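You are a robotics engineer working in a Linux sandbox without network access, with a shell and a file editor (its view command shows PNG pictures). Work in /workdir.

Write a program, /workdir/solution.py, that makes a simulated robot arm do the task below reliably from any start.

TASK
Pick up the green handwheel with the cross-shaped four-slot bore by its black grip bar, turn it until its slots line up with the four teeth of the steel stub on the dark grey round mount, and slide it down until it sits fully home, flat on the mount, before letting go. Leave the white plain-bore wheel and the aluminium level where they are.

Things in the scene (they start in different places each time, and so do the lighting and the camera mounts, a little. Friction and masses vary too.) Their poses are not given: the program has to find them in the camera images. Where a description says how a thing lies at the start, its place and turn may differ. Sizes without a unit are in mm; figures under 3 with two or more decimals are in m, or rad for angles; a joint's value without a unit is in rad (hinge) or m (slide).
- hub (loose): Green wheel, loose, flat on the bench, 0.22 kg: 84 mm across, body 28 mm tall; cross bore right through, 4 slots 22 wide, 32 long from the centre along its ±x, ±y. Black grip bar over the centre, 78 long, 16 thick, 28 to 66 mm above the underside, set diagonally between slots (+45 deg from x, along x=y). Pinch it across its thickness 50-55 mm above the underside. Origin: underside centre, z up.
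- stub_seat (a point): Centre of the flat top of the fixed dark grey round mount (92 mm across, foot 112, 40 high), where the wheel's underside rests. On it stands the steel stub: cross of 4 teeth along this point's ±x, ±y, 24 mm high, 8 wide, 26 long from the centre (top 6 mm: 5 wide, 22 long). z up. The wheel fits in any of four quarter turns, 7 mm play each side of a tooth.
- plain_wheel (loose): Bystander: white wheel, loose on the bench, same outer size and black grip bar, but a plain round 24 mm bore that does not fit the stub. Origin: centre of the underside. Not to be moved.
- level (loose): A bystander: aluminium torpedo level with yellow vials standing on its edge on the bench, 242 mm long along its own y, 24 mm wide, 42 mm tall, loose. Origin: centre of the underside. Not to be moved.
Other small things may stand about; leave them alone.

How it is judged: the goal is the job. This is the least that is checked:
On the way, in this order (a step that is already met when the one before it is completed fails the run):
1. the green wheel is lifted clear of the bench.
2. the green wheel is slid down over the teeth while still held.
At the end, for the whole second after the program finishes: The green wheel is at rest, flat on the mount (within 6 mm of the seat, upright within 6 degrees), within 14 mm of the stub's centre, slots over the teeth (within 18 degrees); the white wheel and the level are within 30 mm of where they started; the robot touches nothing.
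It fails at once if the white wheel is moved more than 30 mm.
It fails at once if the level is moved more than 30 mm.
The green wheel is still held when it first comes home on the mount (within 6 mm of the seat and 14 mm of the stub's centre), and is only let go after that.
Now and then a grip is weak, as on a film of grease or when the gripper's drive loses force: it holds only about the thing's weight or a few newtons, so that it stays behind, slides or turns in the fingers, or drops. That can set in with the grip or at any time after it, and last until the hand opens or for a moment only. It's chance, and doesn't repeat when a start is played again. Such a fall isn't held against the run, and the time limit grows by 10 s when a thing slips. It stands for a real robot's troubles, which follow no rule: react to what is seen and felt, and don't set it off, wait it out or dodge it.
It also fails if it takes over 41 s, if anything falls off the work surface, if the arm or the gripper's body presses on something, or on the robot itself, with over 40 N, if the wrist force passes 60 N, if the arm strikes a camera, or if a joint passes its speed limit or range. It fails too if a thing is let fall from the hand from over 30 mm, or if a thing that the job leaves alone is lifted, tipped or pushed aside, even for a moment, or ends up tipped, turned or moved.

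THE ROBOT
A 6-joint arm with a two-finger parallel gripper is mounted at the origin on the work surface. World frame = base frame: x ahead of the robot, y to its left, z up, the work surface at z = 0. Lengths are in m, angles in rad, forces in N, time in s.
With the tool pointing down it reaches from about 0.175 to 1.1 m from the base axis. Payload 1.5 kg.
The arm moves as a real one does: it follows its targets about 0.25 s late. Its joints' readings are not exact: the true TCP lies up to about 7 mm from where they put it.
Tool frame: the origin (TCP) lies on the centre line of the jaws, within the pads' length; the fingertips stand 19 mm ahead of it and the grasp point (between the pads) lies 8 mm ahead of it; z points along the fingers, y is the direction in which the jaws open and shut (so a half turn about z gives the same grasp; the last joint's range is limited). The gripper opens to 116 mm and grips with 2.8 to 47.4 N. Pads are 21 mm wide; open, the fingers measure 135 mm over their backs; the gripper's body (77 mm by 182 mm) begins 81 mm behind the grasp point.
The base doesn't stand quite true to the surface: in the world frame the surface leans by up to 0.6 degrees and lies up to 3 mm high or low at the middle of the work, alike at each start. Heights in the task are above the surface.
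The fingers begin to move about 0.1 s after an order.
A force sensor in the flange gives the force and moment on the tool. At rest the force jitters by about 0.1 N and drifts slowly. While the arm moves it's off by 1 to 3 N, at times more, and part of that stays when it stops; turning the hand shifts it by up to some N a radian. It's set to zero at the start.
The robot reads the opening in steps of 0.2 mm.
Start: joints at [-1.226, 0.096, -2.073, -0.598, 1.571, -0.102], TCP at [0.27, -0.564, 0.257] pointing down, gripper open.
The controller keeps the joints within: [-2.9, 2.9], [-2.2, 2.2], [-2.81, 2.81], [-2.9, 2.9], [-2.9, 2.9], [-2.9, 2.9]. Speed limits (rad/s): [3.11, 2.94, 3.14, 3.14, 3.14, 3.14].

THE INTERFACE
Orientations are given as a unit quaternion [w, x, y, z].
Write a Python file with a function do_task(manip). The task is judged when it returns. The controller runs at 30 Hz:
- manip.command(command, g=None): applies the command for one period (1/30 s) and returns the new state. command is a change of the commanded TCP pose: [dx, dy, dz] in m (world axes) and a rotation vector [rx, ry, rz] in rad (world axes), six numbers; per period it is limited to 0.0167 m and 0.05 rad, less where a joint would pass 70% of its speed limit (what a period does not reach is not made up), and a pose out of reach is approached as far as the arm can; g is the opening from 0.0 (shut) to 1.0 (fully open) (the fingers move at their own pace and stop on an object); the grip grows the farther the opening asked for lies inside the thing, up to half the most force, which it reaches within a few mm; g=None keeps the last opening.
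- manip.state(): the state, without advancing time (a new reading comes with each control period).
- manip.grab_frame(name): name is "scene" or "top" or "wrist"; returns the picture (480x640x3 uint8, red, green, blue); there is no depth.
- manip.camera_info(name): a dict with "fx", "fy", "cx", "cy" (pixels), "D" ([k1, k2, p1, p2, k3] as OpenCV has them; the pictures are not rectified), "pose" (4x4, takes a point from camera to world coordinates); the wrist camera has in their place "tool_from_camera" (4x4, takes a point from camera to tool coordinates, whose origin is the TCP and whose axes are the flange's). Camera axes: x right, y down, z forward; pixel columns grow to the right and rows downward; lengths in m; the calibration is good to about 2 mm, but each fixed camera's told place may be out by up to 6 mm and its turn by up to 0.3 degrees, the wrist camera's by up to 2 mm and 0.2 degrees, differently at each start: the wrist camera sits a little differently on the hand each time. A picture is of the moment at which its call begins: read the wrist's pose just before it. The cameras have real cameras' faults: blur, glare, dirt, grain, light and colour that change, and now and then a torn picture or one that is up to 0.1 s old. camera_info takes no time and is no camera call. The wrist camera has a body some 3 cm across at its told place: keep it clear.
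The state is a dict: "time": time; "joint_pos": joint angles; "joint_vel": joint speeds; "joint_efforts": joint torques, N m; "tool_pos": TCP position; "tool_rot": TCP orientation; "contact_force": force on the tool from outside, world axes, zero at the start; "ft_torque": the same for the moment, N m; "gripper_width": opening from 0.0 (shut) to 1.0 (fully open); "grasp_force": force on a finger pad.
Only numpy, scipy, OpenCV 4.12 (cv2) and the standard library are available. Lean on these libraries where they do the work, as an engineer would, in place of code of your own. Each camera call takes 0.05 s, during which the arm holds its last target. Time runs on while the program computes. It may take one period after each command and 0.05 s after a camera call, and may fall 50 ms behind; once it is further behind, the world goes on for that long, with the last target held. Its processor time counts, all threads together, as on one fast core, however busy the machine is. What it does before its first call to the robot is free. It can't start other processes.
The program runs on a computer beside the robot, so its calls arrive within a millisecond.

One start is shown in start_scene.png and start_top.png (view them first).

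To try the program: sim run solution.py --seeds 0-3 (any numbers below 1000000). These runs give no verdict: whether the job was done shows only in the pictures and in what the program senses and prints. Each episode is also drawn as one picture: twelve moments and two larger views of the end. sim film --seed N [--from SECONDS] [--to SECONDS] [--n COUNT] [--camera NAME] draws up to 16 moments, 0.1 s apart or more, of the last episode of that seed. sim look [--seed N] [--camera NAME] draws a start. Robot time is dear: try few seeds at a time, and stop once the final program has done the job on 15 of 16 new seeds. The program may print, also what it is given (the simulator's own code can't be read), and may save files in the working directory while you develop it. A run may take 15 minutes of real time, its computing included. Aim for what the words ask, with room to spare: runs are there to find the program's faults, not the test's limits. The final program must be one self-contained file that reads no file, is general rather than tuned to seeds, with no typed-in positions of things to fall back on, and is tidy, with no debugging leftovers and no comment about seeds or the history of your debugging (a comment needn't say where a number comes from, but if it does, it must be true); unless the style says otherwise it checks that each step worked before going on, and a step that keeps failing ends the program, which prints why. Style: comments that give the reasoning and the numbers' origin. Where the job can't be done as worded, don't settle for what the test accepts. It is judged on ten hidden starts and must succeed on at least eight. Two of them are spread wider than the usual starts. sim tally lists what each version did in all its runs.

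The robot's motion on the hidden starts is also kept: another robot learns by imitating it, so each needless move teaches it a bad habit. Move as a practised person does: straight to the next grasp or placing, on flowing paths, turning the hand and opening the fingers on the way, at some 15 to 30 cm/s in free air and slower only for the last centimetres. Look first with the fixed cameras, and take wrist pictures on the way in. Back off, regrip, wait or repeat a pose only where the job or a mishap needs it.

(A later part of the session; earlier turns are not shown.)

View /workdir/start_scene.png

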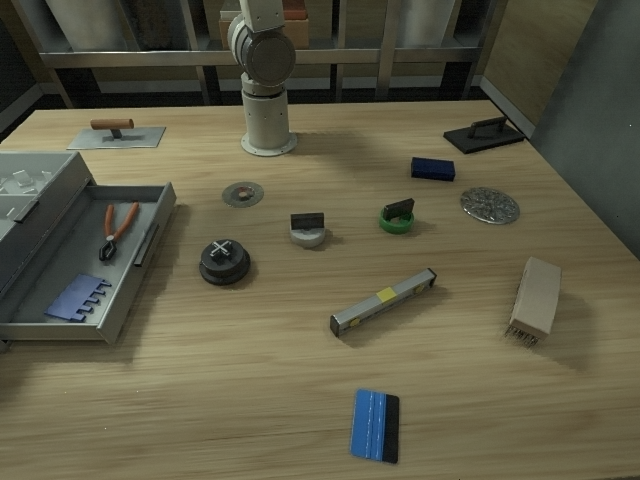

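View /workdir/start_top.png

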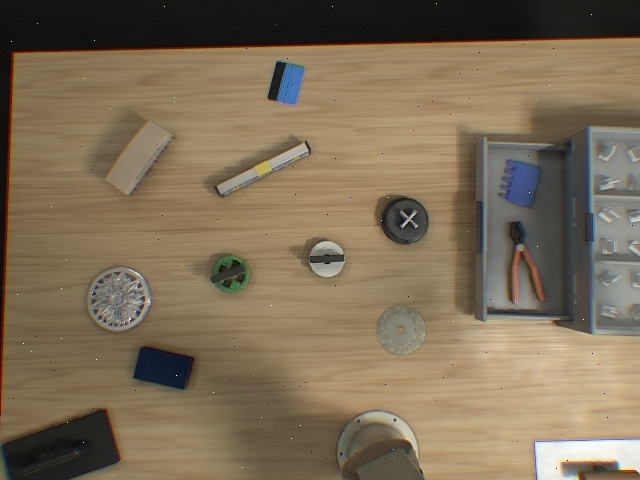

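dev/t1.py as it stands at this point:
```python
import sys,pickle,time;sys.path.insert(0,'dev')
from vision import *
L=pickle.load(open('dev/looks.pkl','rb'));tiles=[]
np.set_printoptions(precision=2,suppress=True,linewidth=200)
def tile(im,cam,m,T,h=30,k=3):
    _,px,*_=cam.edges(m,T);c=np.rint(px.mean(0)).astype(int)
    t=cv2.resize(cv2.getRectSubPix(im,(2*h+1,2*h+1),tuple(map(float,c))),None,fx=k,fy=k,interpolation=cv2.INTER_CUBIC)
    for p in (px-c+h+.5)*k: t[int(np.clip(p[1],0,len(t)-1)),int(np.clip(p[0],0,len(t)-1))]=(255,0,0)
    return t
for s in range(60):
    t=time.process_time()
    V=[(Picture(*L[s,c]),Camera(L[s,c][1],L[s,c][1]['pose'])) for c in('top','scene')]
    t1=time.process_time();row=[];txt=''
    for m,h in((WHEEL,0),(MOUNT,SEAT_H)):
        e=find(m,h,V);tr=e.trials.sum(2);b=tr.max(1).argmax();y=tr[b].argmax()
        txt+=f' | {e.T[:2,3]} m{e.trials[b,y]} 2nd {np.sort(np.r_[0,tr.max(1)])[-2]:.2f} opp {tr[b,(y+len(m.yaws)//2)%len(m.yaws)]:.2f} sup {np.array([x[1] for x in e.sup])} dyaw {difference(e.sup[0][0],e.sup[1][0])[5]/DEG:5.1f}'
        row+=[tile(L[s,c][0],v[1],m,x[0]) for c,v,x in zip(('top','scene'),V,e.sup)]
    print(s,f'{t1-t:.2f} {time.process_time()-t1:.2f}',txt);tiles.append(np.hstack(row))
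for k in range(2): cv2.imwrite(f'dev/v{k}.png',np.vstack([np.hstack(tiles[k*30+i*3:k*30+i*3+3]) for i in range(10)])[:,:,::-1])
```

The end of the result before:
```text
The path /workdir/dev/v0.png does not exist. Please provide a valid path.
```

```bash
cd /workdir; sed -i 's/c=np.rint(px.mean(0)).astype(int)/c=np.rint(px.mean(0)).astype(int) if len(px) else np.array([50,50])/' dev/t1.py; python3 -u dev/t1.py
```

View /workdir/dev/v0.png

```text
0 0.04 0.24  | [0.48 0.48] m[0.69 0.5 ] 2nd 0.84 opp 0.94 sup [0.63 0.51] dyaw   1.6 | [ 0.61 -0.06] m[0.46 0.51] 2nd 0.42 opp 0.91 sup [0.87 0.85] dyaw   1.3
1 0.03 0.23  | [0.56 0.31] m[0.81 0.42] 2nd 0.60 opp 0.95 sup [0.69 0.29] dyaw   1.4 | [0.46 0.12] m[0.93 0.87] 2nd 0.73 opp 0.92 sup [0.9  0.82] dyaw   0.2
2 0.02 0.26  | [0.58 0.33] m[0.69 0.73] 2nd 0.59 opp 0.88 sup [0.64 0.6 ] dyaw   1.3 | [0.58 0.33] m[0.46 0.23] 2nd 0.55 opp 0.65 sup [0.39 0.28] dyaw  12.3
3 0.02 0.25  | [0.55 0.3 ] m[0.75 0.64] 2nd 0.65 opp 0.94 sup [0.69 0.57] dyaw   0.3 | [ 0.54 -0.05] m[0.81 0.85] 2nd 0.57 opp 0.88 sup [0.88 0.82] dyaw   0.5
4 0.02 0.33  | [0.54 0.33] m[0.84 0.55] 2nd 0.67 opp 0.97 sup [0.74 0.49] dyaw  -0.0 | [0.56 0.33] m[0.44 0.31] 2nd 0.60 opp 0.66 sup [0.33 0.31] dyaw  -0.7
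5 0.02 0.23  | [0.53 0.08] m[0.77 0.71] 2nd 0.61 opp 0.89 sup [0.69 0.59] dyaw  -1.3 | [0.52 0.92] m[0.21 0.45] 2nd 0.49 opp 0.63 sup [0.   0.39] dyaw   0.0
6 0.02 0.27  | [0.57 0.06] m[0.78 0.48] 2nd 1.24 opp 0.86 sup [0.69 0.41] dyaw  -0.7 | [ 0.46 -0.1 ] m[0.48 0.77] 2nd 0.47 opp 0.82 sup [0.9  0.76] dyaw  -0.6
7 0.01 0.27  | [0.53 0.43] m[0.82 0.55] 2nd 1.35 opp 0.93 sup [0.7  0.51] dyaw  -1.1 | [ 0.57 -0.01] m[0.94 0.9 ] 2nd 0.65 opp 0.93 sup [0.91 0.87] dyaw  -0.3
8 0.02 0.24  | [0.47 0.12] m[0.7  0.62] 2nd 0.84 opp 0.93 sup [0.69 0.51] dyaw  -1.3 | [ 0.55 -0.01] m[0.36 0.56] 2nd 0.56 opp 0.77 sup [0.89 0.84] dyaw  -0.2
9 0.02 0.23  | [0.58 0.19] m[0.8  0.65] 2nd 0.41 opp 0.80 sup [0.69 0.57] dyaw  -0.7 | [ 0.5  -0.13] m[0.5  0.76] 2nd 0.46 opp 0.93 sup [0.84 0.78] dyaw  -0.5
10 0.02 0.29  | [0.45 0.31] m[0.76 0.47] 2nd 1.24 opp 0.93 sup [0.68 0.33] dyaw  -0.4 | [ 0.57 -0.07] m[0.31 0.4 ] 2nd 0.44 opp 0.55 sup [0.85 0.79] dyaw   0.8
11 0.02 0.24  | [0.48 0.11] m[0.71 0.62] 2nd 0.52 opp 0.69 sup [0.64 0.53] dyaw  -1.3 | [0.61 0.93] m[0.15 0.66] 2nd 0.63 opp 0.77 sup [0.24 0.  ] dyaw   0.0
12 0.02 0.24  | [0.48 0.42] m[0.82 0.63] 2nd 0.94 opp 0.83 sup [0.62 0.63] dyaw   0.3 | [ 0.57 -0.07] m[0.58 0.84] 2nd 0.58 opp 0.91 sup [0.91 0.77] dyaw  -0.6
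13 0.02 0.29  | [0.44 0.38] m[0.63 0.55] 2nd 1.17 opp 0.91 sup [0.59 0.52] dyaw  -0.9 | [0.43 0.38] m[0.44 0.34] 2nd 0.52 opp 0.61 sup [0.38 0.28] dyaw   0.5
14 0.02 0.36  | [0.44 0.04] m[0.69 0.58] 2nd 1.21 opp 0.82 sup [0.67 0.47] dyaw   0.5 | [0.43 0.04] m[0.4  0.34] 2nd 0.60 opp 0.69 sup [0.28 0.17] dyaw  -2.6
15 0.02 0.29  | [0.58 0.09] m[0.56 0.73] 2nd 0.90 opp 0.96 sup [0.62 0.56] dyaw   0.4 | [0.57 0.09] m[0.52 0.23] 2nd 0.45 opp 0.61 sup [0.35 0.17] dyaw  -4.1
16 0.02 0.26  | [0.42 0.41] m[0.81 0.59] 2nd 0.52 opp 0.84 sup [0.63 0.58] dyaw   1.5 | [0.43 0.41] m[0.37 0.35] 2nd 0.50 opp 0.70 sup [0.26 0.21] dyaw   6.2
17 0.02 0.26  | [0.44 0.07] m[0.76 0.64] 2nd 0.83 opp 0.88 sup [0.69 0.55] dyaw   1.1 | [0.44 0.08] m[0.41 0.31] 2nd 0.56 opp 0.65 sup [0.37 0.22] dyaw  -2.0
18 0.02 0.29  | [0.47 0.12] m[0.74 0.54] 2nd 1.00 opp 0.71 sup [0.72 0.4 ] dyaw  -0.1 | [0.48 0.13] m[0.39 0.28] 2nd 0.56 opp 0.61 sup [0.3 0.2] dyaw  -1.9
19 0.02 0.24  | [0.47 0.27] m[0.81 0.56] 2nd 1.02 opp 0.92 sup [0.72 0.53] dyaw  -0.5 | [0.57 0.01] m[0.64 0.76] 2nd 0.54 opp 0.94 sup [0.93 0.82] dyaw  -0.1
20 0.01 0.27  | [0.44 0.22] m[0.77 0.6 ] 2nd 1.36 opp 0.73 sup [0.65 0.52] dyaw   0.7 | [0.44 0.22] m[0.42 0.35] 2nd 0.52 opp 0.61 sup [0.29 0.26] dyaw  -1.6
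21 0.02 0.25  | [0.51 0.24] m[0.76 0.64] 2nd 0.98 opp 0.85 sup [0.69 0.52] dyaw  -0.6 | [ 0.57 -0.12] m[0.95 0.82] 2nd 0.50 opp 0.94 sup [0.9  0.77] dyaw  -0.3
22 0.02 0.25  | [0.47 0.26] m[0.76 0.61] 2nd 0.52 opp 0.94 sup [0.67 0.54] dyaw  -0.9 | [ 0.6 -0.1] m[0.92 0.87] 2nd 0.43 opp 0.89 sup [0.87 0.84] dyaw   0.3
23 0.02 0.26  | [0.61 0.27] m[0.8  0.72] 2nd 0.77 opp 0.74 sup [0.7  0.62] dyaw  -1.0 | [0.64 0.04] m[0.92 0.9 ] 2nd 0.50 opp 0.89 sup [0.89 0.88] dyaw   0.1
24 0.02 0.23  | [0.58 0.4 ] m[0.61 0.65] 2nd 0.88 opp 1.08 sup [0.61 0.51] dyaw   0.9 | [0.54 0.92] m[0.22 0.49] 2nd 0.48 opp 0.67 sup [0. 0.] dyaw   0.0
25 0.02 0.27  | [0.49 0.34] m[0.74 0.62] 2nd 0.96 opp 0.80 sup [0.63 0.53] dyaw  -1.2 | [ 0.45 -0.16] m[0.93 0.76] 2nd 1.61 opp 0.97 sup [0.89 0.74] dyaw   1.0
26 0.02 0.32  | [0.45 0.2 ] m[0.68 0.46] 2nd 1.14 opp 0.78 sup [0.62 0.39] dyaw   0.8 | [0.49 0.18] m[0.28 0.29] 2nd 0.49 opp 0.50 sup [0.27 0.27] dyaw   2.3
27 0.02 0.30  | [0.5  0.26] m[0.66 0.55] 2nd 1.18 opp 0.86 sup [0.66 0.5 ] dyaw  -0.6 | [0.49 0.27] m[0.47 0.42] 2nd 0.51 opp 0.74 sup [0.26 0.2 ] dyaw  -4.2
28 0.02 0.27  | [0.56 0.34] m[0.66 0.62] 2nd 0.90 opp 0.75 sup [0.61 0.52] dyaw   1.2 | [0.71 0.11] m[0.94 0.93] 2nd 1.85 opp 0.90 sup [0.91 0.89] dyaw  -0.2
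29 0.02 0.25  | [0.56 0.34] m[0.68 0.69] 2nd 0.17 opp 0.91 sup [0.64 0.57] dyaw  -1.5 | [ 0.41 -0.12] m[0.28 0.74] 2nd 0.64 opp 0.67 sup [0.91 0.76] dyaw  -0.5
30 0.02 0.23  | [0.63 0.27] m[0.8  0.67] 2nd 0.34 opp 0.92 sup [0.71 0.52] dyaw  -2.0 | [ 0.46 -0.15] m[0.83 0.78] 2nd 0.49 opp 0.95 sup [0.92 0.76] dyaw   0.8
31 0.02 0.24  | [0.58 0.23] m[0.84 0.68] 2nd 0.45 opp 0.78 sup [0.76 0.61] dyaw  -2.7 | [0.58 0.22] m[0.46 0.38] 2nd 0.64 opp 0.67 sup [0.38 0.32] dyaw   5.9
32 0.02 0.26  | [0.44 0.07] m[0.69 0.61] 2nd 0.62 opp 0.80 sup [0.66 0.51] dyaw   0.7 | [ 0.45 -0.09] m[0.88 0.83] 2nd 1.00 opp 0.93 sup [0.85 0.81] dyaw   0.7
33 0.02 0.26  | [0.4  0.27] m[0.73 0.53] 2nd 0.51 opp 0.69 sup [0.68 0.52] dyaw  -0.3 | [0.61 0.02] m[0.76 0.89] 2nd 0.67 opp 0.92 sup [0.89 0.86] dyaw   0.2
34 0.02 0.30  | [0.55 0.05] m[0.68 0.53] 2nd 1.19 opp 0.83 sup [0.65 0.5 ] dyaw   0.0 | [ 0.49 -0.13] m[0.95 0.78] 2nd 0.61 opp 0.94 sup [0.9  0.72] dyaw  -0.1
35 0.02 0.26  | [0.39 0.23] m[0.75 0.5 ] 2nd 0.50 opp 0.81 sup [0.69 0.54] dyaw   0.5 | [0.21 0.5 ] m[0.3  0.41] 2nd 0.64 opp 0.64 sup [0.19 0.25] dyaw  -1.2
36 0.02 0.22  | [0.41 0.28] m[0.66 0.63] 2nd 0.63 opp 0.77 sup [0.63 0.57] dyaw  -0.1 | [ 0.42 -0.18] m[0.92 0.72] 2nd 0.65 opp 0.91 sup [0.87 0.71] dyaw   0.3
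37 0.02 0.23  | [0.34 0.27] m[0.5 0.6] 2nd 0.65 opp 0.60 sup [0.5  0.51] dyaw  -0.7 | [0.35 0.26] m[0.39 0.37] 2nd 0.67 opp 0.66 sup [0.27 0.23] dyaw   1.7
38 0.02 0.23  | [0.56 0.17] m[0.68 0.66] 2nd 1.03 opp 0.88 sup [0.68 0.59] dyaw  -0.0 | [ 0.49 -0.04] m[0.95 0.79] 2nd 0.68 opp 0.94 sup [0.91 0.77] dyaw   0.3
39 0.02 0.27  | [0.58 0.23] m[0.66 0.73] 2nd 1.17 opp 0.74 sup [0.56 0.57] dyaw  -0.1 | [ 0.47 -0.09] m[0.24 0.74] 2nd 0.66 opp 0.68 sup [0.81 0.82] dyaw   0.1
40 0.02 0.25  | [0.51 0.14] m[0.72 0.57] 2nd 1.26 opp 0.70 sup [0.71 0.56] dyaw  -0.2 | [ 0.61 -0.09] m[0.59 0.62] 2nd 0.65 opp 0.85 sup [0.89 0.85] dyaw   0.6
41 0.01 0.23  | [0.5  0.22] m[0.66 0.54] 2nd 1.02 opp 0.82 sup [0.64 0.5 ] dyaw   0.3 | [0.2 0.5] m[0.29 0.38] 2nd 0.66 opp 0.62 sup [0.2  0.25] dyaw  -1.3
42 0.01 0.19  | [0.38 0.32] m[0.81 0.6 ] 2nd 0.52 opp 0.78 sup [0.67 0.54] dyaw  -0.4 | [0.44 0.92] m[0.63 0.11] 2nd 0.58 opp 0.71 sup [0.   0.28] dyaw   0.0
43 0.01 0.29  | [0.38 0.24] m[0.66 0.53] 2nd 1.17 opp 0.81 sup [0.65 0.45] dyaw  -0.1 | [ 0.48 -0.17] m[0.86 0.75] 2nd 0.73 opp 0.92 sup [0.87 0.75] dyaw   0.6
44 0.02 0.24  | [-0.03 -0.88] m[0.   0.69] 2nd 0.61 opp 0.46 sup [0. 0.] dyaw   0.0 | [ 0.53 -0.04] m[0.92 0.81] 2nd 0.58 opp 0.89 sup [0.87 0.8 ] dyaw   0.3
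45 0.02 0.23  | [0.48 0.14] m[0.76 0.5 ] 2nd 0.28 opp 0.97 sup [0.7  0.39] dyaw  -1.2 | [ 0.46 -0.15] m[0.28 0.29] 2nd 0.45 opp 0.50 sup [0.88 0.81] dyaw   0.9
46 0.02 0.27  | [0.5  0.39] m[0.75 0.59] 2nd 0.82 opp 0.82 sup [0.61 0.52] dyaw  -0.7 | [ 0.66 -0.09] m[0.91 0.91] 2nd 0.89 opp 0.93 sup [0.9  0.86] dyaw  -0.4
47 0.02 0.30  | [0.56 0.36] m[0.72 0.66] 2nd 1.37 opp 1.01 sup [0.66 0.56] dyaw  -0.1 | [ 0.53 -0.05] m[0.64 0.85] 2nd 0.70 opp 0.85 sup [0.89 0.81] dyaw  -0.1
48 0.02 0.24  | [0.61 0.09] m[0.78 0.63] 2nd 0.34 opp 0.95 sup [0.74 0.51] dyaw   0.5 | [ 0.52 -0.1 ] m[0.94 0.82] 2nd 1.74 opp 0.93 sup [0.89 0.81] dyaw   0.7
49 0.02 0.26  | [0.52 0.39] m[0.72 0.6 ] 2nd 0.63 opp 1.07 sup [0.63 0.47] dyaw   0.2 | [0.53 0.39] m[0.45 0.3 ] 2nd 0.38 opp 0.68 sup [0.24 0.28] dyaw  -5.0
50 0.02 0.31  | [0.45 0.38] m[0.75 0.6 ] 2nd 1.33 opp 0.87 sup [0.65 0.52] dyaw   0.4 | [0.45 0.38] m[0.4  0.38] 2nd 0.53 opp 0.72 sup [0.25 0.28] dyaw  -3.1
51 0.01 0.25  | [0.45 0.13] m[0.63 0.57] 2nd 1.11 opp 0.65 sup [0.65 0.52] dyaw   0.2 | [ 0.62 -0.13] m[0.94 0.87] 2nd 0.37 opp 0.91 sup [0.9  0.79] dyaw  -0.3
52 0.02 0.23  | [0.39 0.42] m[0.87 0.57] 2nd 0.24 opp 0.83 sup [0.71 0.56] dyaw  -0.1 | [ 0.59 -0.11] m[0.43 0.83] 2nd 0.61 opp 0.92 sup [0.9  0.84] dyaw  -0.9
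53 0.02 0.28  | [0.53 0.16] m[0.67 0.58] 2nd 1.20 opp 0.84 sup [0.64 0.52] dyaw   0.2 | [ 0.59 -0.07] m[0.94 0.9 ] 2nd 0.48 opp 0.92 sup [0.89 0.82] dyaw  -0.6
54 0.02 0.32  | [0.48 0.26] m[0.78 0.62] 2nd 1.19 opp 0.78 sup [0.71 0.39] dyaw   0.7 | [0.49 0.24] m[0.4  0.29] 2nd 0.44 opp 0.62 sup [0.31 0.24] dyaw  -0.7
55 0.01 0.23  | [0.52 0.18] m[0.72 0.55] 2nd 0.67 opp 0.83 sup [0.7  0.53] dyaw  -0.3 | [0.55 0.05] m[0.92 0.89] 2nd 0.71 opp 0.88 sup [0.9  0.85] dyaw  -0.3
56 0.02 0.29  | [0.56 0.29] m[0.8 0.4] 2nd 0.55 opp 0.71 sup [0.71 0.35] dyaw   1.2 | [ 0.66 -0.06] m[0.55 0.6 ] 2nd 0.57 opp 0.92 sup [0.85 0.83] dyaw   0.6
57 0.01 0.27  | [0.42 0.22] m[0.75 0.56] 2nd 1.30 opp 0.81 sup [0.66 0.53] dyaw  -0.6 | [0.42 0.22] m[0.37 0.34] 2nd 0.59 opp 0.68 sup [0.29 0.26] dyaw  -3.4
58 0.02 0.25  | [0.63 0.04] m[0.86 0.49] 2nd 0.61 opp 0.87 sup [0.71 0.32] dyaw  -1.2 | [0.2 0.5] m[0.21 0.37] 2nd 0.30 opp 0.53 sup [0.16 0.29] dyaw  -2.5
59 0.02 0.23  | [0.57 0.24] m[0.67 0.74] 2nd 0.52 opp 0.92 sup [0.61 0.6 ] dyaw  -0.9 | [ 0.68 -0.13] m[0.92 0.86] 2nd 0.65 opp 0.90 sup [0.88 0.8 ] dyaw   0.6
```

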